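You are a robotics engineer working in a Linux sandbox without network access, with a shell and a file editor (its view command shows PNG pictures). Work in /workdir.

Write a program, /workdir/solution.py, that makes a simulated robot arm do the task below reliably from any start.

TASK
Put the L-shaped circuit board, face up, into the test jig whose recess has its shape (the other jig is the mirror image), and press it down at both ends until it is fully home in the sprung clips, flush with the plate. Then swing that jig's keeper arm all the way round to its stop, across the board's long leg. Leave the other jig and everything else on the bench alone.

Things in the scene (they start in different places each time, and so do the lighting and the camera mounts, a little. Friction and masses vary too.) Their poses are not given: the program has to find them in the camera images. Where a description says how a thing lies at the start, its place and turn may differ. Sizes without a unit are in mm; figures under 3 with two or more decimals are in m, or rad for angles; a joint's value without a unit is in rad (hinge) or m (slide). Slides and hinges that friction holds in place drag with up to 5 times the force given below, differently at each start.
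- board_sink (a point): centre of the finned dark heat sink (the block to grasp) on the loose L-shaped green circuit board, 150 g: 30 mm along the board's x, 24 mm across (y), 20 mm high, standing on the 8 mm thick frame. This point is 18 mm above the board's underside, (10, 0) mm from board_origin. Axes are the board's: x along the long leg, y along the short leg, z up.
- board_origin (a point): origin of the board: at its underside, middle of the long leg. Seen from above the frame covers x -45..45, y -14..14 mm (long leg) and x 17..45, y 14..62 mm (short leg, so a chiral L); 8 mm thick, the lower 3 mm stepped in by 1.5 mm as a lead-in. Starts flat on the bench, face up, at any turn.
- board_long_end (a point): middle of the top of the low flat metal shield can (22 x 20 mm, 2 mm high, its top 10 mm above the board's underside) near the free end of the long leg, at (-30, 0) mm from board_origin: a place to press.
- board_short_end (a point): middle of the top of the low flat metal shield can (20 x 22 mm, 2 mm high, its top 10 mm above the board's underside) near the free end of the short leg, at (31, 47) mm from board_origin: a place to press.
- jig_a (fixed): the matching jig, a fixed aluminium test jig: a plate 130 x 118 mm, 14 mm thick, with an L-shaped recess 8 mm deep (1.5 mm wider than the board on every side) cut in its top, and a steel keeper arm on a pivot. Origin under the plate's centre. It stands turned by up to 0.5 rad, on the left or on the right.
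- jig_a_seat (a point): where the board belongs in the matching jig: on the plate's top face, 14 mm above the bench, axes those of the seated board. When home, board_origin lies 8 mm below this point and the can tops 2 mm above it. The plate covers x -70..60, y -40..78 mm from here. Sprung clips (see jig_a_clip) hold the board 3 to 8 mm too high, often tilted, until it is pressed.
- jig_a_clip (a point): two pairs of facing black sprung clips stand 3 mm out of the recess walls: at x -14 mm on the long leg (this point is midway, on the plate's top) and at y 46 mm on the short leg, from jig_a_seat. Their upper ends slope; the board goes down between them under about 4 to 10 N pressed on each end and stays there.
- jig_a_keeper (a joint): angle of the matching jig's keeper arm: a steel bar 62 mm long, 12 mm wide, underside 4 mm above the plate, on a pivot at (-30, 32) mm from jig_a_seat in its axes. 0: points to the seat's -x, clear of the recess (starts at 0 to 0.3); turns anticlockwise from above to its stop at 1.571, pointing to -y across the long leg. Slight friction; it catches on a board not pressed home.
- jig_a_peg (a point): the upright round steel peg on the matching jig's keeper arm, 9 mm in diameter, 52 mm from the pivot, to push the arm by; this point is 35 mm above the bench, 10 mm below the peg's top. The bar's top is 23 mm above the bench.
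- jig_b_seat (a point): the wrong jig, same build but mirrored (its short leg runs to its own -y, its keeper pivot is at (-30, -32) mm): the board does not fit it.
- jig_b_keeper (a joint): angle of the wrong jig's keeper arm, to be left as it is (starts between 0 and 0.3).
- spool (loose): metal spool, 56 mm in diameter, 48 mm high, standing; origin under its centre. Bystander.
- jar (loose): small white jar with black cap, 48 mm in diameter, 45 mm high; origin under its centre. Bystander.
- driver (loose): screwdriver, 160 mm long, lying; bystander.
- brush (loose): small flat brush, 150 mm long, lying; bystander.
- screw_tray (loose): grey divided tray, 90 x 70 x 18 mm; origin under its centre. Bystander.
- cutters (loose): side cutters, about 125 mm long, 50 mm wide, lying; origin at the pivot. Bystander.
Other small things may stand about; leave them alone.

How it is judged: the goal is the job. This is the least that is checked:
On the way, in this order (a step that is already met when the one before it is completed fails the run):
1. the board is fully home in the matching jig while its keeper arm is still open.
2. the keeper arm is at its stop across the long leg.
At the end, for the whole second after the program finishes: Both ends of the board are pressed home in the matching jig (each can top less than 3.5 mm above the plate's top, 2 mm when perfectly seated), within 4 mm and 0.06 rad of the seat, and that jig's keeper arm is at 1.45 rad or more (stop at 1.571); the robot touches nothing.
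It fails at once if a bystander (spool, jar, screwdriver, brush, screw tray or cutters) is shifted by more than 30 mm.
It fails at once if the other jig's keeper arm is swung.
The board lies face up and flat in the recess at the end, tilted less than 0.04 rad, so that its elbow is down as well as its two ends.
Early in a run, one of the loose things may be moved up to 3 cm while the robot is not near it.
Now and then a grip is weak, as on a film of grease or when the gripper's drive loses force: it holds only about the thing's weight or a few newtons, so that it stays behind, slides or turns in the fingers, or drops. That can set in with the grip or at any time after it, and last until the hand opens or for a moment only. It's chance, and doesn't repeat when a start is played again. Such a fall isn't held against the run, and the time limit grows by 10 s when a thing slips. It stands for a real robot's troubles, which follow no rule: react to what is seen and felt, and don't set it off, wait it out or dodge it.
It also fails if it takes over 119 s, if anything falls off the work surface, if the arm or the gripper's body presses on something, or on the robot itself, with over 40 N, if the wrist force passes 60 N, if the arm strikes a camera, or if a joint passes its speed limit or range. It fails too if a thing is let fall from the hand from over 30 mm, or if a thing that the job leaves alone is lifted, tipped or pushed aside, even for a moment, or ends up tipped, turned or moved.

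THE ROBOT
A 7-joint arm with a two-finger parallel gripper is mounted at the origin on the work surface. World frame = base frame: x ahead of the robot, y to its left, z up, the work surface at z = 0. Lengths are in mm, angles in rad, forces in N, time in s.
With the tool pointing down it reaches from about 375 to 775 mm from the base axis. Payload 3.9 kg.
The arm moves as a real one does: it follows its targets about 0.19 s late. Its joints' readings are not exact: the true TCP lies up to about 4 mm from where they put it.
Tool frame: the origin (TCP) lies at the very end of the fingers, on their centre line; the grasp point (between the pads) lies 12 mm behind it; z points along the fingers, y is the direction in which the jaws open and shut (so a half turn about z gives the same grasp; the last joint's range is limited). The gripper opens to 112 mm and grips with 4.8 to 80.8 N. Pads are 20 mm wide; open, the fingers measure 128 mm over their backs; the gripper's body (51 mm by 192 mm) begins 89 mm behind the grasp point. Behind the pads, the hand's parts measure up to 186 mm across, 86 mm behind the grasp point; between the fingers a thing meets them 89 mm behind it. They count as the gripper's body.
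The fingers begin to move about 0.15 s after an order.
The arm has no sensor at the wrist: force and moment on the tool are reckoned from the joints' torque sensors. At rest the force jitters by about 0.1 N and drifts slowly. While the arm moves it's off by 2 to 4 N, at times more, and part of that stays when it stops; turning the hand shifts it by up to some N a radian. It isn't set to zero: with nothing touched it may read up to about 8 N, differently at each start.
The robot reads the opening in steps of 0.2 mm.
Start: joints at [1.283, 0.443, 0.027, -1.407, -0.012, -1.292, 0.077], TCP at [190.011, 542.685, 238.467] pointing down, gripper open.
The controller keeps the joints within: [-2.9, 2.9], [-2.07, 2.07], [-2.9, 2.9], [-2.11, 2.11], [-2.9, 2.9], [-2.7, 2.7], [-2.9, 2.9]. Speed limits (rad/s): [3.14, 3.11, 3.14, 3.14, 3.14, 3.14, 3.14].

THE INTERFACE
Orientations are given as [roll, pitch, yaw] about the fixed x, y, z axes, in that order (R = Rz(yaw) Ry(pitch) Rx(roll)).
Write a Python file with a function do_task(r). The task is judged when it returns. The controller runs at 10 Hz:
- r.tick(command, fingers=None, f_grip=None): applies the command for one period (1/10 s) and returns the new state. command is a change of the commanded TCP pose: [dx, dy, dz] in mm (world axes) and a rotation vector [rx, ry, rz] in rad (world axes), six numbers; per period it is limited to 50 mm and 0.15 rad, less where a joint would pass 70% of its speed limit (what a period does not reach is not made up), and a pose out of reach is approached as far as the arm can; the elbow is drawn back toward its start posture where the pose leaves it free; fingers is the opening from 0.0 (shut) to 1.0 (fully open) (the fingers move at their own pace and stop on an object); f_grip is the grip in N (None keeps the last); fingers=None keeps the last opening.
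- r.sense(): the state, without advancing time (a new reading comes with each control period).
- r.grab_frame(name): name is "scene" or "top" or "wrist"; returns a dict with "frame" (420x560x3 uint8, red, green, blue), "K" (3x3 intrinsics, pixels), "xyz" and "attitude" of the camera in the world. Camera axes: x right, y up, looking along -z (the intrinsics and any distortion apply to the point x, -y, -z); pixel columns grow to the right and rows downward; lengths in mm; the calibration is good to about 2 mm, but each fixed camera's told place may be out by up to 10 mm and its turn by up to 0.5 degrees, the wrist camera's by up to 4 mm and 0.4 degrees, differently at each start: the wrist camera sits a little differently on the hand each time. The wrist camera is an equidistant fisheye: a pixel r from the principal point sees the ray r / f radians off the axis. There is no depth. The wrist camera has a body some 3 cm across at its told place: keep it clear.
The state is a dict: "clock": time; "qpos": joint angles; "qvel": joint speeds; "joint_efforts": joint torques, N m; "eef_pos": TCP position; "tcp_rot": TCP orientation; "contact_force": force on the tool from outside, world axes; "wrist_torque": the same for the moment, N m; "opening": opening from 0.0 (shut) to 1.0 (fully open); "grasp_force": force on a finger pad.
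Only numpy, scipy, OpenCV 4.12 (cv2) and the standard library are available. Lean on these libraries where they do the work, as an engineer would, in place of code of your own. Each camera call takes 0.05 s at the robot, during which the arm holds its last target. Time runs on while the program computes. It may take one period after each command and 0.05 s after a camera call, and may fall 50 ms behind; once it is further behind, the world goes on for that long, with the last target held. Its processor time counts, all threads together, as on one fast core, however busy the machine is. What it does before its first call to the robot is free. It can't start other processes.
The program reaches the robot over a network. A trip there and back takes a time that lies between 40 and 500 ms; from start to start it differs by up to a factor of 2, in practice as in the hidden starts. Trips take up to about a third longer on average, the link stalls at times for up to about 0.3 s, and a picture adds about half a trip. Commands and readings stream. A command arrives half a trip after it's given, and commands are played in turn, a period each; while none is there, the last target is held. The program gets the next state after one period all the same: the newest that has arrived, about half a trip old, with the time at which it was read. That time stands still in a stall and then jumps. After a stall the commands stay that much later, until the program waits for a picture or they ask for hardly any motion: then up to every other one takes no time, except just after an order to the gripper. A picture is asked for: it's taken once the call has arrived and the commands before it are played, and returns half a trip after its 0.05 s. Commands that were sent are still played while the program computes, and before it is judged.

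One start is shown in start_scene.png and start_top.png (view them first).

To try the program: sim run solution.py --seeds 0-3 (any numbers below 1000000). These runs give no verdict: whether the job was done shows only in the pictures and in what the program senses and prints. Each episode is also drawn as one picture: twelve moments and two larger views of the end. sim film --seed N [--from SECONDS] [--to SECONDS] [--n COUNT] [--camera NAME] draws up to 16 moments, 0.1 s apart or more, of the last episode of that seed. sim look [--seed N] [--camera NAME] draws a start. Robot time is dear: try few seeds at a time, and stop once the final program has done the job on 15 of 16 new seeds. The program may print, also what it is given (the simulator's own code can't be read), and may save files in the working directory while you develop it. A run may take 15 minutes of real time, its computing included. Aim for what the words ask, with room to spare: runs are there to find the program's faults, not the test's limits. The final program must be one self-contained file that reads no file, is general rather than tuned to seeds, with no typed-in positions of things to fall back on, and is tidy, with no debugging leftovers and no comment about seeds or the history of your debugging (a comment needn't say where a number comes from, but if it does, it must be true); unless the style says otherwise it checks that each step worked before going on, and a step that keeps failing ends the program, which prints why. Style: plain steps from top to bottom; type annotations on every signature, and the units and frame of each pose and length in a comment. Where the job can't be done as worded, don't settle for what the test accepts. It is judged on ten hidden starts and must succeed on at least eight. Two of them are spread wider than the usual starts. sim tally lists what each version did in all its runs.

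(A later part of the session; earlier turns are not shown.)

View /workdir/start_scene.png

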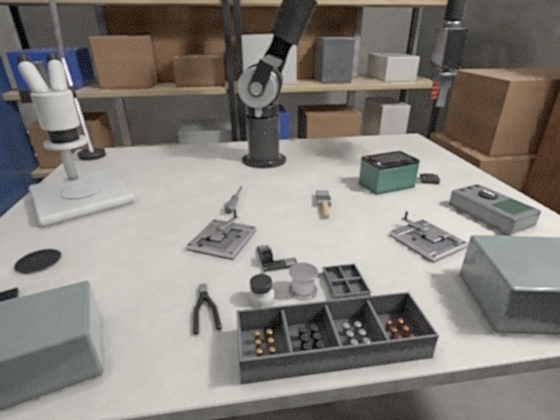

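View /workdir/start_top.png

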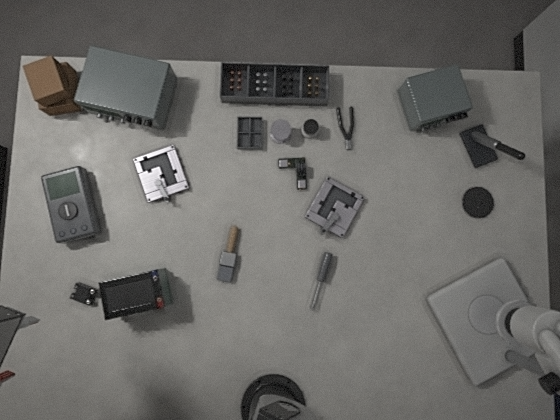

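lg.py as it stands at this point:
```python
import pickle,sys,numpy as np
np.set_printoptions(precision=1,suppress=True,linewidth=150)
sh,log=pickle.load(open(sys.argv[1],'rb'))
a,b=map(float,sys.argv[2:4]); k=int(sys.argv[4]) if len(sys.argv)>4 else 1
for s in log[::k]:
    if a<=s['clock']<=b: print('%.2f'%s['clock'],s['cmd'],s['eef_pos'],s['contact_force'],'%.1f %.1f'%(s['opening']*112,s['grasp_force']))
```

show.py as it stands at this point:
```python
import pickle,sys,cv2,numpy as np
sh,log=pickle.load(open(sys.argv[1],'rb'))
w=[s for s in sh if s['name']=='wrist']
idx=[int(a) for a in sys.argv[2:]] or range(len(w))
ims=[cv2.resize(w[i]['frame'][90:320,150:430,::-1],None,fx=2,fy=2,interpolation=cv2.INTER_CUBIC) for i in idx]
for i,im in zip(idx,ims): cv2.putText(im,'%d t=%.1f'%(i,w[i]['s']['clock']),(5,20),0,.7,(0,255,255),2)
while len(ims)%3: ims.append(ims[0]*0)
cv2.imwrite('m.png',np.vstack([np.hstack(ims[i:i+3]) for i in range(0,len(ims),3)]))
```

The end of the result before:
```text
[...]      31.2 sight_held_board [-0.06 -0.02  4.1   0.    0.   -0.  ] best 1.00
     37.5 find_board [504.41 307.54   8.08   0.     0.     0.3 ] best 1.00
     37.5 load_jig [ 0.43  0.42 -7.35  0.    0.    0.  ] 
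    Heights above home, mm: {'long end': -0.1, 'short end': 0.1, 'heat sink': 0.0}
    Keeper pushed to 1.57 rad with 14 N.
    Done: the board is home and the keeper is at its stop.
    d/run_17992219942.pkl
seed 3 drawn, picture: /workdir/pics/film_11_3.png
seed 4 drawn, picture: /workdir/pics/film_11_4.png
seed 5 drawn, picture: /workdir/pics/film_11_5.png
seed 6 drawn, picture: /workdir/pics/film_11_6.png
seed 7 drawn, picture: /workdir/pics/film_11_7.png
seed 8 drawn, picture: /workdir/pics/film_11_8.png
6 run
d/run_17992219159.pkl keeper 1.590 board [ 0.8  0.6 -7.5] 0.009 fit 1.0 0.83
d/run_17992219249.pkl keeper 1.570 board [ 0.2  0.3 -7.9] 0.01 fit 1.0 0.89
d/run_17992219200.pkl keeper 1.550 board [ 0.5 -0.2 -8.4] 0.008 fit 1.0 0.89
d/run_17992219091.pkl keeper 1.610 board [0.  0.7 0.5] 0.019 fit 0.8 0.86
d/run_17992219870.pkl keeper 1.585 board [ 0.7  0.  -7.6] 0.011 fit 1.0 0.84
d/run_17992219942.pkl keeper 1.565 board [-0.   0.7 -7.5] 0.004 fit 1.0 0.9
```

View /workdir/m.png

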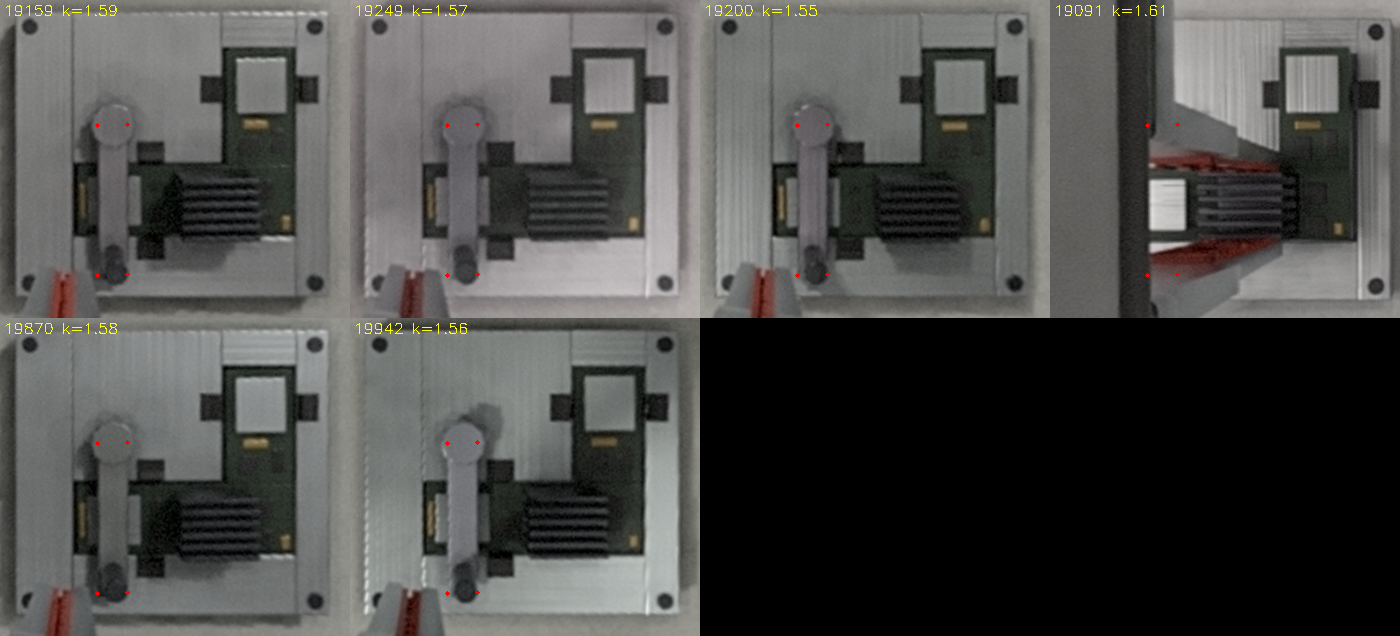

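```bash
cd /workdir; python3 lg.py d/run_17992219091.pkl 22.5 26 2; echo; python3 lg.py d/run_17992219091.pkl 40 44;echo;  python3 lg.py d/run_17992219091.pkl 11.5 14.5; python3 show.py d/run_17992219870.pkl 2 3 4; cp m.png m2.png;  python3 show.py d/run_17992219091.pkl 2 3 4; python3 -c "
import cv2,numpy as np
cv2.imwrite('m.png',np.vstack([cv2.imread('m2.png'),cv2.imread('m.png')]))"
```

View /workdir/m.png

```text
22.68 [ 614.  -147.7   44.2] [ 613.4 -149.    63.3] [-4.7  3.4 -2.3] 39.1 0.0
22.88 [ 614.  -147.7   26.9] [ 614.4 -147.9   60.4] [-5.6  3.   0.1] 39.1 0.0
23.07 [ 614.  -147.7   17.9] [ 617.3 -148.4   50.8] [-4.5  1.6  1.5] 39.1 0.0
23.27 [ 614.  -147.7   17.2] [ 615.2 -147.7   33.2] [-5.9  0.6  0.7] 39.1 0.0
23.48 [ 614.  -147.7   17.2] [ 614.2 -147.4   21.3] [-4.9  1.5  0.4] 39.1 0.0
23.68 [ 614.  -147.7   17.2] [ 614.1 -147.4   18.3] [-5.5  1.1  1.3] 39.1 0.0
23.88 [ 614.  -147.7   17.2] [ 613.5 -147.3   17.7] [-5.1  1.7  0.2] 39.1 0.0
24.07 [ 614.  -147.7   17.2] [ 612.6 -147.1   17. ] [-4.4  0.9  0.3] 39.1 0.0
24.27 [ 614.  -147.7   17.2] [ 612.6 -147.1   17. ] [-4.3  0.7 -0. ] 39.1 0.0
24.48 [ 614.  -147.7   17.2] [ 613.7 -147.3   17.5] [-4.1 -0.2 -1. ] 23.4 60.1
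24.68 [ 614.  -147.7   22.1] [ 613.9 -147.3   17.5] [-3.9 -0.1 -1.2] 23.4 60.0
24.88 [ 614.  -147.7   40.7] [ 614.2 -147.3   17.7] [-4.3 -0.2 -1.2] 23.4 60.0
25.07 [ 614.  -147.7   63.2] [ 614.5 -147.3   18.7] [-3.8  0.5 -0.4] 23.4 60.0
25.27 [ 614.  -147.7   75. ] [ 612.9 -147.1   31.6] [-5.5  2.9  0.4] 23.4 60.0
25.48 [ 613.9 -146.5   76. ] [ 614.5 -147.5   56.4] [-4.1  1.1 -0.8] 23.4 60.0
25.68 [ 612.7 -132.    76. ] [ 614.6 -147.5   72.2] [-4.   2.6 -1.3] 23.9 13.5
25.88 [ 609.5 -104.4   76. ] [ 614.2 -146.5   76.1] [-4.5  1.7  0.1] 3.6 0.0

40.42 [488.7 172.5  32.3] [488.9 172.8  33.9] [-1.6 -1.3 -0.5] 23.7 45.0
40.52 [488.7 172.5  31.3] [488.9 172.9  33.9] [-1.5 -1.2 -0.5] 23.7 45.0
40.62 [488.7 172.5  30.3] [488.9 172.8  33.9] [-1.5 -1.3 -0.4] 23.7 45.0
40.73 [488.7 172.5  29.9] [488.8 172.8  33.8] [-1.3 -1.5 -0.3] 23.7 45.0
40.83 [488.7 172.5  29.8] [489.  172.9  33.5] [-1.  -0.8 -1.2] 23.7 45.0
40.92 [488.7 172.5  29.5] [489.2 173.   33.1] [-1.6 -1.  -1.4] 23.7 45.0
41.02 [488.7 172.5  29. ] [489.3 173.1  32.5] [-1.1 -1.2 -1.5] 23.7 45.0
41.12 [488.7 172.5  28.5] [489.3 173.1  32.1] [-1.2 -1.2 -1.8] 23.7 45.0
41.23 [488.7 172.5  28.1] [489.4 173.1  31.8] [-0.5 -1.9 -1.4] 23.7 45.0
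41.33 [488.7 172.5  27.7] [489.4 173.   31.4] [-0.5 -1.8 -1.3] 23.7 45.0
41.42 [488.7 172.5  27.4] [489.3 173.1  31. ] [-0.8 -2.  -1.1] 23.7 45.0
41.52 [488.7 172.5  27. ] [489.4 173.1  30.6] [-1.  -2.1 -1.3] 23.7 45.0
41.62 [488.7 172.5  26.6] [489.4 173.1  30.3] [-0.9 -2.1 -1.5] 23.7 45.0
41.73 [488.7 172.5  26.3] [489.4 173.1  29.9] [-0.6 -2.  -1.4] 23.7 45.0
41.83 [488.7 172.5  25.9] [489.5 173.2  29.6] [-0.2 -1.5 -0.8] 23.7 45.0
41.92 [488.7 172.5  25.6] [489.2 173.   28.6] [-0.6 -1.6 -1.7] 23.7 45.0
42.02 [488.7 172.5  24.6] [489.  172.9  27.8] [-0.7 -2.1 -2. ] 23.7 45.0
42.12 [488.7 172.5  23.8] [488.9 172.7  27.2] [-0.7 -1.6 -1.2] 23.7 45.0
42.23 [488.7 172.5  23.2] [488.9 172.6  26.9] [-0.9 -2.1 -0.7] 23.7 45.0
42.33 [488.7 172.5  22.9] [489.  172.6  26.5] [-0.5 -2.7  0.3] 23.7 45.0
42.42 [488.7 172.5  22.5] [489.1 172.5  25.9] [-0.5 -2.4  0.9] 23.7 45.1
42.52 [488.7 172.5  21.9] [489.  172.7  25.1] [ 0.1 -2.6  1. ] 23.4 60.0
42.62 [488.7 172.5  21.1] [489.  172.8  24.4] [ 0.8 -2.8  1.7] 23.4 60.0
42.73 [488.7 172.5  20.4] [489.  173.   23.9] [ 1.3 -2.7  2.1] 23.4 60.0
42.83 [488.7 172.5  19.9] [489.1 173.1  23.5] [ 1.4 -2.6  2.4] 23.4 60.0
42.92 [488.7 172.5  19.5] [489.1 173.   23. ] [ 1.2 -2.8  6.1] 23.4 60.0
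43.02 [488.7 172.5  19. ] [489.2 173.   22.7] [ 1.  -3.2  8.7] 23.4 60.0
43.12 [488.7 172.5  18.7] [489.2 173.   22.3] [-2.4 -2.1 23.4] 23.4 60.0
43.23 [488.7 172.5  18.7] [489.2 173.   22.2] [-5.4 -2.4 29.9] 23.4 60.0
43.33 [488.7 172.5  18.7] [489.2 173.   22.2] [-8.2 -3.  37.3] 23.4 60.0
43.42 [488.7 172.5  18.7] [489.2 173.   22.2] [-9.7 -2.7 46.5] 23.4 60.0

11.57 [476.8 234.   18.9] [476.6 234.1  20.9] [ 0.6 -1.5  1.2] 0.5 0.0
11.67 [476.8 234.   18.5] [476.7 234.2  20.5] [ 0.9 -1.8  1.5] 0.5 0.0
11.77 [476.8 234.   18.1] [476.8 234.2  20.2] [ 1.1 -1.3  1.5] 0.5 0.0
11.87 [476.8 234.   17.8] [476.8 234.2  19.8] [ 0.7 -1.7  1.2] 0.5 0.0
11.97 [476.8 234.   17.4] [476.8 234.3  19.5] [ 0.3 -1.3  1.3] 0.5 0.0
12.07 [476.8 234.   17.1] [476.9 234.3  19.2] [ 0.2 -1.3  1.5] 0.5 0.0
12.17 [476.8 234.   16.8] [476.9 234.3  18.9] [ 0.2 -1.5  1. ] 0.5 0.0
12.27 [476.8 234.   16.5] [477.  234.3  18.6] [ 0.1 -1.7  1.2] 0.5 0.0
12.37 [476.8 234.   16.2] [477.  234.3  18.4] [ 0.1 -2.3  1.7] 0.5 0.0
12.47 [476.8 234.   15.9] [477.  234.4  18.1] [ 0.1 -2.   2. ] 0.5 0.0
12.57 [476.8 234.   15.7] [477.1 234.4  17.9] [ 0.6 -2.2  2.2] 0.5 0.0
12.67 [476.8 234.   15.4] [477.1 234.5  17.6] [ 0.5 -2.6  1.6] 0.5 0.0
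12.77 [476.8 234.   15.2] [477.1 234.5  17.4] [ 0.9 -2.7  1.5] 0.5 0.0
12.87 [476.8 234.   15. ] [477.1 234.5  17.1] [ 0.7 -2.1  1.1] 0.5 0.0
12.97 [476.8 234.   14.7] [477.2 234.5  17. ] [ 1.  -2.   1.2] 0.5 0.0
13.07 [476.8 234.   14.5] [477.2 234.5  16.8] [ 1.  -2.3  0.8] 0.5 0.0
13.17 [476.8 234.   14.3] [477.2 234.5  16.6] [ 1.2 -2.1  0.8] 0.5 0.0
13.27 [476.8 234.   14.1] [477.2 234.5  16.4] [ 1.2 -2.2  1. ] 0.5 0.0
13.37 [476.8 234.   14. ] [477.2 234.5  16.2] [ 1.2 -2.4  0.8] 0.5 0.0
13.47 [476.8 234.   13.8] [477.3 234.5  16. ] [ 1.3 -2.3  0.6] 0.5 0.0
13.57 [476.8 234.   13.6] [477.3 234.5  15.9] [ 1.3 -2.7  0.7] 0.5 0.0
13.67 [476.8 234.   13.5] [477.3 234.5  15.7] [ 1.3 -2.8  0.8] 0.5 0.0
13.77 [476.8 234.   13.3] [477.3 234.6  15.5] [ 1.4 -2.7  0.7] 0.5 0.0
13.87 [476.8 234.   13.1] [477.3 234.6  15.4] [ 1.5 -3.1  0.7] 0.5 0.0
13.97 [476.8 234.   13. ] [477.3 234.6  15.3] [ 0.6 -3.2  3.9] 0.5 1.7
14.07 [476.8 234.   12.9] [477.4 234.6  15.3] [-1.2 -3.4 10.2] 0.5 4.8
14.17 [476.8 234.   12.9] [477.3 234.6  15.2] [-3.1 -3.7 16.3] 0.5 7.8
14.27 [476.8 234.   15.2] [477.3 234.6  15.2] [-4.8 -3.8 21.8] 0.5 10.7
```

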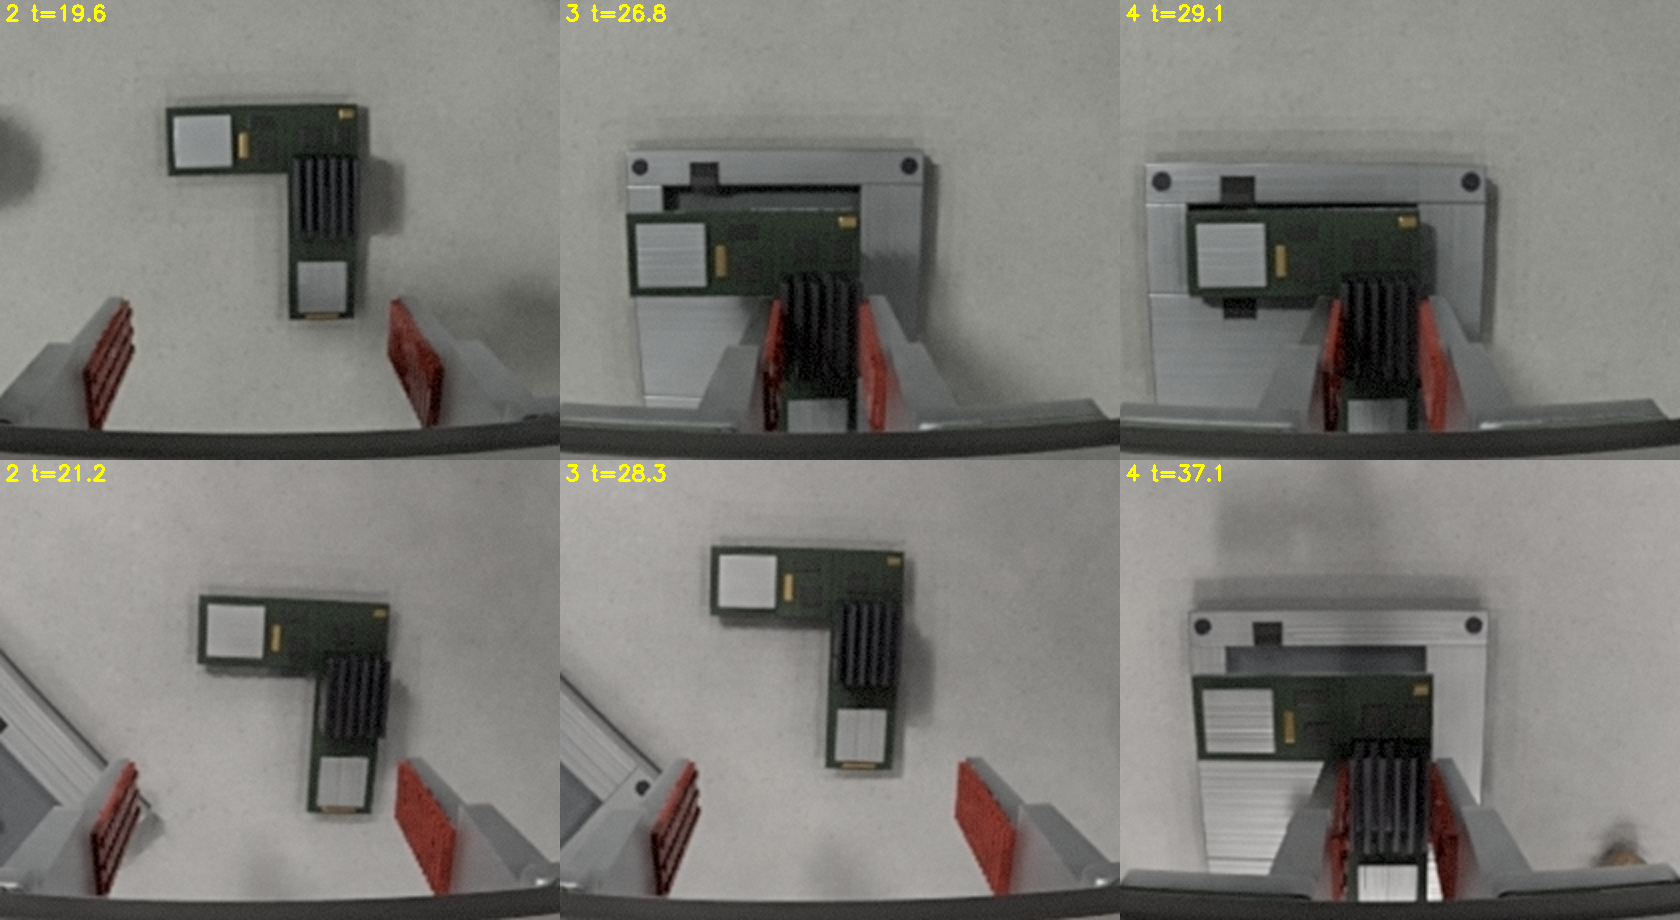

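```bash
cd /workdir; cat > ct.py <<'E'
import pickle,glob,numpy as np,sys
np.set_printoptions(precision=1,suppress=True,linewidth=200)
for n in sys.argv[1:]:
    sh,log=pickle.load(open(n,'rb'))
    f=np.array([s['contact_force'][2] for s in log]); z=np.array([s['eef_pos'][2] for s in log]); c=np.array([s['cmd'][2] for s in log]); t=np.array([s['clock'] for s in log])
    i=15
    while i<len(f):
        b=np.median(f[i-15:i-5])
        if f[i]-b>7 and z[i]<45:
            print(n[-9:-4],'t=%.1f r=%.0f'%(t[i],np.hypot(*log[i]['eef_pos'][:2])))
            sl=slice(i-6,i+16); print('   F   ',' '.join('%5.1f'%v for v in f[sl]-b)); print('   lead',' '.join('%5.1f'%v for v in (z-c)[sl])); i+=35
        i+=1
E
python3 ct.py d/run_1799221451.pkl d/run_17992219{159,200,091,942}.pkl
```

```text
21451 t=16.2 r=614
   F      0.0  -0.2  -0.5   2.8   2.6   6.3   7.9   9.8  11.4  13.2  15.0  16.8  18.3  18.8  19.0  19.1  19.1  19.1  19.1  19.1  19.1  19.0
   lead   1.6   1.6   1.6   1.7   1.9   2.1   2.4   2.7   2.9   3.1   3.1   3.1   3.1   3.1   3.1   3.1   3.1   3.1   3.1   3.1   3.1   3.1
21451 t=42.0 r=570
   F      0.1   0.4   1.0   2.2   4.0   5.6   7.8   9.3  11.2  12.7  14.4  -0.1   0.9   0.9   0.9   1.4   2.9   4.9   7.3   9.4  11.5  13.5
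   lead   1.9   1.9   1.9   2.1   2.2   2.3   2.4   2.6   2.7   2.9   3.0   2.5   2.6   2.8   2.9   3.0   3.2   3.4   3.6   3.8   4.1   4.3
21451 t=52.5 r=550
   F      0.5   0.5   3.1   4.4   4.5   4.3   8.0   6.7  10.5  11.3  14.4  19.3  22.8  25.1  28.6  31.0  32.0  32.1  32.7  32.4  32.3  32.1
   lead   2.2   2.2   2.3   2.5   2.6   2.7   2.9   3.0   3.2   3.5   3.8   4.0   4.0   4.0   4.0   4.0   4.0   4.0   4.0   4.0   4.0   4.0
19159 t=14.1 r=599
   F      0.1  -0.5  -0.1   0.4   0.3   3.8  14.3  12.6  14.8   0.4   0.3   0.2  -0.1   1.1   0.5   0.1   2.1  -0.6   1.3   2.8   1.8   2.1
   lead   2.4   2.3   2.1   2.1   2.1   2.2   2.4   2.4  -0.0  -0.5  -4.5 -12.6 -23.4 -34.3 -42.1 -43.9 -37.8 -27.0 -16.1  -7.6  -2.7  -0.6
19159 t=32.0 r=646
   F      2.2   3.4   3.5   3.9   4.5   4.8   9.1  11.4  12.8  19.2  20.7  22.6  26.3  27.9  29.6  31.4  32.5   0.6   0.3   0.2   0.3   0.1
   lead   3.2   3.3   3.3   3.4   3.3   3.2   3.7   3.8   3.4   3.8   3.9   3.9   0.0  -0.0  -0.0  -0.0  -0.0  -0.9  -1.0  -2.1  -6.5 -15.5
19159 t=40.0 r=612
   F      0.1   0.3   0.8   0.9   0.9   1.1   8.0   8.6   9.5  10.3  18.5  19.0  19.2  19.4  19.8  20.1  18.4   0.3  -2.2  -1.8  -1.6  -1.5
   lead   2.0   2.6   2.8   2.8   2.4   2.2   2.8   3.0   3.0   3.1   3.2  -0.0  -0.9  -4.7 -12.3 -21.7 -29.3 -32.8 -29.6 -19.6  -9.6  -3.4
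19159 t=44.6 r=639
   F      0.0   0.0   0.1   0.3   0.0   6.0   7.1   7.2   7.2   8.4  16.3  16.2  16.2  16.2  16.1  16.2  15.6  -1.8  -2.2  -1.3  -1.6  -1.0
   lead   2.0   2.6   2.9   2.8   2.3   1.9   2.9   2.9   2.9   3.0   3.1  -0.0  -1.0  -4.7 -12.3 -21.7 -29.2 -32.8 -30.1 -20.1  -9.8  -3.5
19159 t=49.2 r=647
   F      0.5   0.7   0.7   0.5   6.7   6.8   7.2   8.4  15.7  15.7  16.4  16.4  16.4  16.5  14.3  -0.1  -0.8   0.1   0.1  -0.4  -0.2  -0.2
   lead   2.8   2.7   2.4   2.1   2.8   2.9   2.9   3.0   3.1  -0.0  -1.2  -5.8 -13.9 -22.1 -26.7 -27.6 -22.9 -13.1  -5.3  -1.5   1.1   0.6
19200 t=13.3 r=674
   F      0.2   0.2   0.5   0.5   0.3   4.0   9.8  16.2  22.7  27.9  23.0  23.0  23.1  15.4  -0.2  -1.1  -0.8  -0.5  -1.9   0.3  -0.7  -0.0
   lead   2.1   2.1   2.1   2.1   2.2   2.2   2.4   2.4   2.4  -0.0  -1.0  -5.1 -13.1 -24.1 -36.0 -44.5 -44.2 -35.8 -24.0 -14.0  -6.2  -1.8
19200 t=40.9 r=666
   F      0.3   1.2   0.5   1.0   3.0   1.7   8.4   9.6   9.6  16.4  18.2  19.2  19.0  15.1  12.0   1.7  -0.5  -0.3  -0.9  -0.5  -1.0  -1.8
   lead   2.4   2.2   2.3   2.3   2.6   2.5   2.3   2.9   2.9   2.8  -0.0  -1.0  -4.8 -12.3 -21.7 -29.2 -32.0 -26.3 -14.9  -7.0  -1.9  -0.2
19200 t=46.0 r=715
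   F      0.0  -0.0  -0.3   4.6   3.9   4.4  12.1  12.1  12.8  13.0  13.0  12.8  16.6  19.2  19.2  19.2  19.3  19.3  16.8  -0.9  -2.1   0.2
   lead   2.6   2.4   2.3   2.5   2.8   2.8   2.8   3.0   3.1   3.3   3.4   3.6   3.7   0.0  -0.9  -4.7 -12.2 -21.7 -29.2 -32.7 -29.6 -17.8
19200 t=51.3 r=706
   F     -0.6  -0.7  -1.3   3.0   3.8   4.0   8.8   9.1   9.3   9.6  14.2  16.0  16.1  16.0  16.1  16.1  12.4  -2.0  -2.5  -1.2   0.1  -0.2
   lead   2.6   2.5   2.3   2.7   2.9   2.9   3.0   3.2   3.3   3.5   3.6  -0.0  -1.2  -5.8 -13.9 -22.1 -26.8 -27.5 -21.9 -11.8  -4.0  -0.9
19200 t=60.1 r=660
   F      2.4   4.8   4.6   4.5   4.7   6.8   8.2  10.4  12.9  12.4  12.2  11.7  11.6  11.4  11.4  11.3   9.3   8.3   5.8   1.9   0.2   1.8
   lead   2.5   2.1   1.7   1.2   1.0   0.8   0.8   0.8   0.7   0.7   0.7   0.7   0.7   0.7   0.7   0.7   0.8   0.8   0.9  -0.0  -1.5  -2.8
19091 t=14.1 r=532
   F     -0.5  -0.4  -0.2  -0.4  -0.4   2.8   9.1  15.2  20.7  34.9  34.9  34.9  34.7  12.1  -1.6  -2.7  -2.1  -1.0   0.9  -0.2   0.3   0.3
   lead   2.2   2.3   2.2   2.3   2.3   2.3   2.4   2.4  -0.0  -1.1  -5.1 -13.2 -24.3 -36.4 -46.9 -50.1 -44.1 -32.4 -20.3 -10.5  -4.2  -1.1
19091 t=42.9 r=519
   F      1.6   2.1   2.2   3.0   3.4   3.6   7.4  10.0  24.6  31.1  38.5  47.7
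   lead   3.6   3.4   3.2   3.3   3.5   3.6   3.5   3.7   3.5   3.5   3.5   3.4
19942 t=13.1 r=601
   F      0.8   0.7   0.8   1.0   0.4   0.2  11.8   7.9   8.8  10.9  12.0  12.5  13.1  14.1  -0.7  -0.7  -0.7  -0.4   0.3   0.7  -2.0  -1.1
   lead   2.0   2.0   2.0   2.2   2.4   2.1   2.3   2.4   2.4   2.6   2.7   2.9   3.0   0.0  -0.5  -4.5 -12.6 -23.5 -34.4 -42.1 -43.4 -36.8
19942 t=33.2 r=600
   F      0.9   2.4   2.9   3.2   4.1   4.7   7.1  10.6  15.4  18.4  22.3  24.9  27.9  29.8  30.1  23.4  17.2   1.6   1.8   2.0   1.2   1.1
   lead   3.5   3.6   3.4   3.2   3.3   3.5   3.4   3.8   3.4   4.0   4.0   3.9  -0.0  -0.0  -0.0   0.0   0.0  -0.2  -0.2  -1.2  -5.4 -14.1
19942 t=41.4 r=562
   F     -0.3  -0.0  -0.2   0.3   0.6  -0.4   7.3   9.8  13.8  16.8  19.6  23.5  25.8  27.7  29.5  25.2  -0.9  -1.1  -0.7   0.2   1.5   1.2
   lead   2.2   2.5   2.6   2.5   2.3   2.3   2.8   2.8   2.8   3.0  -0.0  -1.0  -4.8 -12.4 -21.9 -29.4 -32.6 -28.9 -19.0  -9.3  -3.3  -0.8
19942 t=46.3 r=633
   F     -0.4  -0.2   0.3   4.8   5.8   6.9  12.2  14.4  15.9  17.2  18.4  19.6  20.3  21.4  19.9  -1.0  -2.2  -1.1  -0.6   0.0   0.1   0.3
   lead   2.5   2.1   2.2   2.7   2.8   2.8   3.0   3.1   3.3   0.0  -0.9  -4.7 -12.3 -21.7 -29.2 -32.8 -30.0 -20.0  -9.9  -3.5  -0.9   1.1
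19942 t=50.8 r=602
   F     -0.2  -0.3  -0.1   1.8   4.6   5.4  15.1  16.1  16.0  16.2  16.1  16.1  13.8  -1.1  -1.8  -0.5   0.8   1.0   0.5   1.6   0.3  -0.6
   lead   2.7   2.4   2.2   2.4   2.9   2.9   2.8  -0.0  -1.2  -5.8 -14.0 -22.1 -26.8 -27.6 -22.7 -12.9  -5.2  -1.6   0.9   1.2   0.6   0.9
19942 t=59.4 r=545
   F      0.0  -0.5  -0.2  -0.2   2.5   4.5   8.0   9.8  10.7  11.2  11.3  11.4  11.4   8.5   1.9   0.6   0.3   0.4  -0.4  -1.1  -0.5  -0.6
   lead   0.4   0.5   0.5   0.6   0.4   0.4   0.3   0.2   0.1   0.1   0.2   0.1   0.1   0.1  -0.0   0.2   0.7   1.1   1.5   0.9   0.5   0.4
```

```bash
cd /workdir; cat > jq.py <<'E'
import pickle,sys,numpy as np
np.set_printoptions(precision=1,suppress=True,linewidth=200,floatmode='fixed',sign=' ')
sh,log=pickle.load(open(sys.argv[1],'rb'))
a,b=map(float,sys.argv[2:4]); L=[s for s in log if a<=s['clock']<=b]; print(L[0]['qpos'])
for s in L: print('%.2f %.2f %.2f'%(s['clock'],s['cmd'][2],s['eef_pos'][2]),'F%5.1f'%s['contact_force'][2],((s['qpos']-L[0]['qpos'])*1000)[[1,3,5]],(s['joint_efforts']-L[0]['joint_efforts'])[[1,3,5]])
E
python3 jq.py d/run_17992219091.pkl 10.4 15;python3 jq.py d/run_17992219091.pkl 40 44; python3 jq.py d/run_17992219200.pkl 11.3 14.2; python3 jq.py d/run_17992219200.pkl 44.3 47.2
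```

```text
[ 0.6  0.6 -0.1 -1.7  0.1 -0.8  0.4]
10.47 23.43 28.61 F  0.2 [ 0.0  0.0  0.0] [ 0.0  0.0  0.0]
10.57 23.43 25.65 F  1.2 [ 3.5 -3.1  6.9] [ 1.3 -0.3  0.1]
10.67 23.43 24.69 F  1.6 [ 4.0 -4.8 10.1] [ 2.1 -0.3  0.3]
10.77 23.43 24.15 F  1.6 [ 4.1 -6.0 11.5] [-0.6  0.0  0.5]
10.87 23.43 23.70 F  1.8 [ 4.0 -7.0 12.2] [-3.7 -0.2  0.4]
10.97 22.43 23.29 F  1.2 [ 4.0 -7.9 12.7] [-7.8  0.2  0.5]
11.07 21.43 22.91 F  1.3 [ 4.0 -8.6 13.1] [-12.5   0.2   0.5]
11.17 20.49 22.57 F  1.3 [ 4.0 -9.4 13.4] [-17.9  -0.0   0.4]
11.27 20.16 22.19 F  1.4 [  4.0 -10.1  13.9] [-21.8  -0.4   0.3]
11.37 19.78 21.80 F  1.4 [  4.0 -11.1  15.3] [-23.7  -0.1   0.4]
11.47 19.38 21.32 F  1.8 [  4.0 -12.2  17.3] [-24.3  -0.3   0.4]
11.57 18.90 20.90 F  1.2 [  4.0 -13.2  19.3] [-25.2  -0.4   0.2]
11.67 18.48 20.51 F  1.5 [  4.0 -14.1  20.8] [-26.3  -0.4   0.3]
11.77 18.10 20.17 F  1.5 [  4.0 -14.9  22.0] [-27.2  -0.6   0.2]
11.87 17.76 19.83 F  1.2 [  4.0 -15.7  23.1] [-27.9  -0.3   0.3]
11.97 17.41 19.50 F  1.3 [  4.0 -16.5  24.2] [-28.0  -0.3   0.3]
12.07 17.09 19.19 F  1.5 [  4.1 -17.2  25.3] [-27.9  -0.3   0.3]
12.17 16.78 18.89 F  1.0 [  4.1 -17.9  26.3] [-27.9  -0.1   0.3]
12.27 16.48 18.60 F  1.2 [  4.1 -18.6  27.3] [-27.5  -0.0   0.4]
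12.37 16.18 18.36 F  1.7 [  4.0 -19.1  28.2] [-26.7   0.0   0.5]
12.47 15.94 18.09 F  2.0 [  4.0 -19.8  29.1] [-25.8  -0.1   0.6]
12.57 15.67 17.86 F  2.2 [  4.0 -20.3  29.9] [-24.7  -0.2   0.5]
12.67 15.44 17.63 F  1.6 [  4.0 -20.9  30.7] [-23.8  -0.1   0.5]
12.77 15.21 17.38 F  1.5 [  4.0 -21.5  31.5] [-22.7  -0.2   0.4]
12.87 14.96 17.14 F  1.1 [  4.1 -22.0  32.2] [-21.4  -0.3   0.3]
12.97 14.73 16.95 F  1.2 [  4.0 -22.5  32.9] [-19.9  -0.5   0.2]
13.07 14.54 16.76 F  0.8 [  4.0 -22.9  33.5] [-18.6  -0.4   0.1]
13.17 14.34 16.55 F  0.8 [  4.0 -23.4  34.1] [-16.9  -0.5   0.1]
13.27 14.14 16.37 F  1.0 [  4.0 -23.9  34.8] [-15.0  -0.5   0.1]
13.37 13.96 16.18 F  0.8 [  4.0 -24.3  35.4] [-13.1  -0.4   0.1]
13.47 13.77 16.02 F  0.6 [  4.0 -24.7  36.0] [-11.2  -0.5   0.1]
13.57 13.60 15.87 F  0.7 [  4.0 -25.1  36.5] [-9.1 -0.4  0.1]
13.67 13.45 15.69 F  0.8 [  4.0 -25.5  36.9] [-6.9 -0.3  0.2]
13.77 13.28 15.54 F  0.7 [  4.0 -25.9  37.5] [-4.6 -0.4  0.2]
13.87 13.13 15.40 F  0.7 [  4.0 -26.2  38.0] [-2.2 -0.3  0.2]
13.97 12.98 15.31 F  3.9 [  4.0 -26.4  38.2] [ 0.1 -0.7  0.3]
14.07 12.90 15.28 F 10.2 [  3.9 -26.5  38.1] [ 1.7 -1.1  0.5]
14.17 12.87 15.25 F 16.3 [  3.9 -26.5  37.9] [ 1.9 -1.6  0.7]
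14.27 15.25 15.23 F 21.8 [  3.9 -26.6  37.8] [ 2.0 -2.0  0.8]
[ 0.5  0.6 -0.1 -1.8  0.1 -0.8  0.4]
40.42 32.27 33.91 F -0.5 [ 0.0  0.0  0.0] [ 0.0  0.0  0.0]
40.52 31.27 33.88 F -0.5 [ 0.0  0.0  0.0] [ 0.0 -0.0  0.0]
40.62 30.27 33.90 F -0.4 [-0.0 -0.0 -0.0] [-0.0 -0.1  0.0]
40.73 29.94 33.84 F -0.3 [ 0.0 -0.1  0.0] [ 1.1 -0.2  0.3]
40.83 29.84 33.54 F -1.2 [-0.0 -0.9  1.7] [ 3.7 -0.4 -0.2]
40.92 29.54 33.05 F -1.4 [ 0.0 -2.0  3.7] [ 7.5 -0.0 -0.1]
41.02 29.05 32.54 F -1.5 [ 0.0 -3.2  5.8] [11.3 -0.2 -0.2]
41.12 28.54 32.12 F -1.8 [ 0.0 -4.2  7.3] [13.7 -0.2 -0.3]
41.23 28.12 31.75 F -1.4 [-0.0 -5.0  8.3] [16.0 -0.4 -0.3]
41.33 27.75 31.37 F -1.3 [ 0.0 -5.9  9.3] [18.7 -0.4 -0.3]
41.42 27.37 31.00 F -1.1 [ 0.0 -6.7 10.4] [22.1 -0.3 -0.2]
41.52 27.00 30.64 F -1.3 [ 0.0 -7.5 11.6] [25.5 -0.1 -0.2]
41.62 26.63 30.28 F -1.5 [ 0.0 -8.4 12.8] [29.0 -0.1 -0.2]
41.73 26.28 29.93 F -1.4 [ 0.0 -9.2 13.8] [32.8 -0.4 -0.3]
41.83 25.93 29.57 F -0.8 [ 0.1 -9.9 14.9] [34.3 -0.8 -0.4]
41.92 25.56 28.59 F -1.7 [  1.4 -10.6  15.9] [31.7 -0.4 -0.4]
42.02 24.59 27.77 F -2.0 [  2.4 -11.4  16.8] [31.4 -0.3 -0.4]
42.12 23.76 27.25 F -1.2 [  2.9 -12.1  17.7] [31.9 -0.5 -0.3]
42.23 23.24 26.86 F -0.7 [  3.1 -12.7  18.7] [32.2 -0.5 -0.2]
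42.33 22.86 26.49 F  0.3 [  3.4 -13.3  19.7] [33.1 -0.8 -0.2]
42.42 22.48 25.89 F  0.9 [  3.9 -14.1  21.3] [33.4 -1.0 -0.3]
42.52 21.89 25.09 F  1.0 [  4.8 -15.0  23.2] [33.2 -1.3 -0.5]
42.62 21.09 24.40 F  1.7 [  5.6 -15.6  24.9] [33.4 -1.9 -0.6]
42.73 20.40 23.93 F  2.1 [  6.0 -16.2  26.1] [33.8 -2.2 -0.8]
42.83 19.92 23.52 F  2.4 [  6.3 -16.8  27.3] [34.3 -2.4 -0.9]
42.92 19.51 22.99 F  6.1 [  6.9 -17.5  28.6] [35.1 -2.8 -0.6]
43.02 18.98 22.73 F  8.7 [  7.1 -17.8  29.2] [38.2 -3.8 -0.3]
43.12 18.72 22.25 F 23.4 [  7.6 -18.4  30.4] [39.2 -4.1 -0.1]
43.23 18.72 22.22 F 29.9 [  7.5 -18.4  30.2] [40.9 -5.1  0.4]
43.33 18.72 22.22 F 37.3 [  7.5 -18.4  30.0] [42.6 -6.1  0.9]
43.42 18.72 22.17 F 46.5 [  7.4 -18.5  29.9] [44.0 -6.7  1.3]
[-0.3  0.8 -0.0 -1.3  0.0 -1.0 -0.3]
11.36 19.14 33.93 F -2.4 [ 0.0  0.0  0.0] [ 0.0  0.0  0.0]
11.46 19.14 26.39 F -0.6 [ 8.0 -6.1 11.8] [-2.0  0.8  1.0]
11.57 19.14 21.99 F -0.9 [12.5 -9.9 19.4] [-2.0  0.7  0.9]
11.67 19.14 20.59 F  0.2 [ 13.5 -11.8  22.6] [-0.1  0.6  1.2]
11.76 19.14 20.16 F  0.0 [ 13.5 -12.7  23.8] [-1.7  1.1  1.5]
11.86 19.14 19.75 F -0.3 [ 13.5 -13.7  24.4] [-3.7  1.2  1.6]
11.96 19.14 19.33 F -0.3 [ 13.5 -14.5  24.8] [-5.9  1.1  1.5]
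12.07 18.14 18.98 F -0.4 [ 13.5 -15.3  25.0] [-8.8  0.9  1.3]
12.16 17.14 18.70 F -0.4 [ 13.5 -15.8  25.1] [-11.7   0.8   1.2]
12.26 16.29 18.42 F -0.3 [ 13.5 -16.4  25.2] [-14.7   0.6   1.2]
12.37 16.01 18.08 F -0.5 [ 13.5 -17.2  26.1] [-16.1   1.0   1.4]
12.46 15.66 17.73 F -0.9 [ 13.5 -18.1  27.4] [-15.7   0.6   1.1]
12.56 15.31 17.34 F -0.7 [ 13.5 -19.0  28.9] [-15.1   1.1   1.4]
12.67 14.92 16.98 F -0.1 [ 13.5 -19.9  30.3] [-14.7   0.7   1.3]
12.76 14.56 16.67 F -0.1 [ 13.5 -20.5  31.1] [-14.6   1.1   1.6]
12.86 14.26 16.39 F  0.1 [ 13.5 -21.2  31.9] [-14.0   1.0   1.6]
12.97 13.98 16.12 F  0.1 [ 13.5 -21.8  32.7] [-13.0   0.8   1.4]
13.06 13.70 15.90 F -0.1 [ 13.5 -22.4  33.3] [-12.2   0.9   1.5]
13.17 13.49 15.69 F  3.7 [ 13.5 -22.9  33.8] [-11.1   0.4   1.6]
13.26 13.28 15.67 F  9.5 [ 13.4 -23.0  33.6] [-10.2  -0.3   1.8]
13.36 13.25 15.65 F 15.8 [ 13.3 -23.0  33.4] [-9.9 -1.1  2.0]
13.47 13.25 15.64 F 22.4 [ 13.2 -23.1  33.2] [-9.8 -1.6  2.2]
13.56 15.64 15.61 F 27.6 [ 13.2 -23.2  33.0] [-9.9 -2.0  2.4]
[-0.4  0.9  0.1 -1.2 -0.1 -1.1 -0.3]
44.31 20.99 23.75 F  0.2 [ 0.0  0.0  0.0] [ 0.0  0.0  0.0]
44.41 20.91 23.67 F  0.1 [ 0.1 -0.1  0.1] [ 0.3 -0.0  0.0]
44.52 20.83 23.34 F  0.2 [ 0.5 -0.3  0.8] [ 0.6  0.0  0.2]
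44.61 20.50 22.63 F  0.6 [ 1.3 -0.7  2.0] [ 0.2  0.1  0.3]
44.72 19.79 21.84 F -0.5 [ 2.3 -1.1  3.0] [-0.7  0.1 -0.1]
44.82 19.00 21.57 F -0.3 [ 2.6 -1.3  3.5] [-0.3 -0.1 -0.2]
44.91 18.72 21.42 F -0.6 [ 2.8 -1.3  3.9] [-0.1  0.0 -0.1]
45.01 18.58 21.04 F -0.6 [ 3.2 -1.6  4.6] [-0.1  0.2  0.0]
45.12 18.20 20.38 F -0.1 [ 4.0 -1.9  5.8] [-0.3  0.4  0.3]
45.22 17.54 19.78 F  0.3 [ 4.7 -2.3  6.7] [-0.4  0.2  0.2]
45.31 16.94 19.45 F -0.5 [ 5.0 -2.4  7.2] [-0.7  0.5  0.2]
45.42 16.61 19.17 F -0.3 [ 5.4 -2.5  7.8] [-0.3  0.4  0.2]
45.52 16.33 18.73 F -0.4 [ 5.9 -2.8  8.6] [-0.4  0.5  0.3]
45.61 15.89 18.21 F -0.6 [ 6.5 -3.1  9.5] [-0.6  0.3  0.0]
45.71 15.36 17.84 F  4.3 [ 6.9 -3.2 10.0] [ 0.9  0.1  0.3]
45.81 14.99 17.84 F  3.6 [ 6.9 -3.2 10.1] [ 2.8 -0.4  0.4]
45.91 14.99 17.84 F  4.1 [ 6.9 -3.3 10.5] [ 5.1 -0.9  0.8]
46.01 14.99 17.77 F 11.8 [ 7.1 -3.2 10.5] [ 6.8 -1.3  1.3]
46.12 14.78 17.78 F 11.8 [ 7.1 -3.2 10.5] [ 8.2 -1.6  1.7]
46.21 14.64 17.74 F 12.5 [ 7.1 -3.2 10.6] [ 8.6 -1.8  1.7]
46.32 14.45 17.76 F 12.7 [ 7.1 -3.2 10.5] [ 8.9 -1.9  1.8]
46.41 14.32 17.76 F 12.7 [ 7.1 -3.2 10.6] [ 9.5 -2.0  1.9]
46.52 14.17 17.75 F 12.5 [ 7.1 -3.2 10.6] [10.1 -2.1  2.0]
46.62 14.01 17.72 F 16.3 [ 7.2 -3.1 10.7] [ 8.9 -2.1  2.0]
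46.71 17.72 17.73 F 18.9 [ 7.2 -3.1 10.7] [10.4 -2.1  2.2]
46.82 18.66 17.75 F 18.9 [ 7.1 -3.1 10.7] [11.1 -2.3  2.3]
46.92 22.43 17.73 F 18.9 [ 7.2 -3.1 10.7] [ 9.1 -2.0  2.1]
47.02 29.97 17.76 F 19.0 [ 7.1 -3.1 10.7] [ 0.6 -0.3  1.0]
47.12 39.39 17.73 F 19.0 [ 7.2 -3.1 10.7] [-6.4  1.5 -0.2]
```

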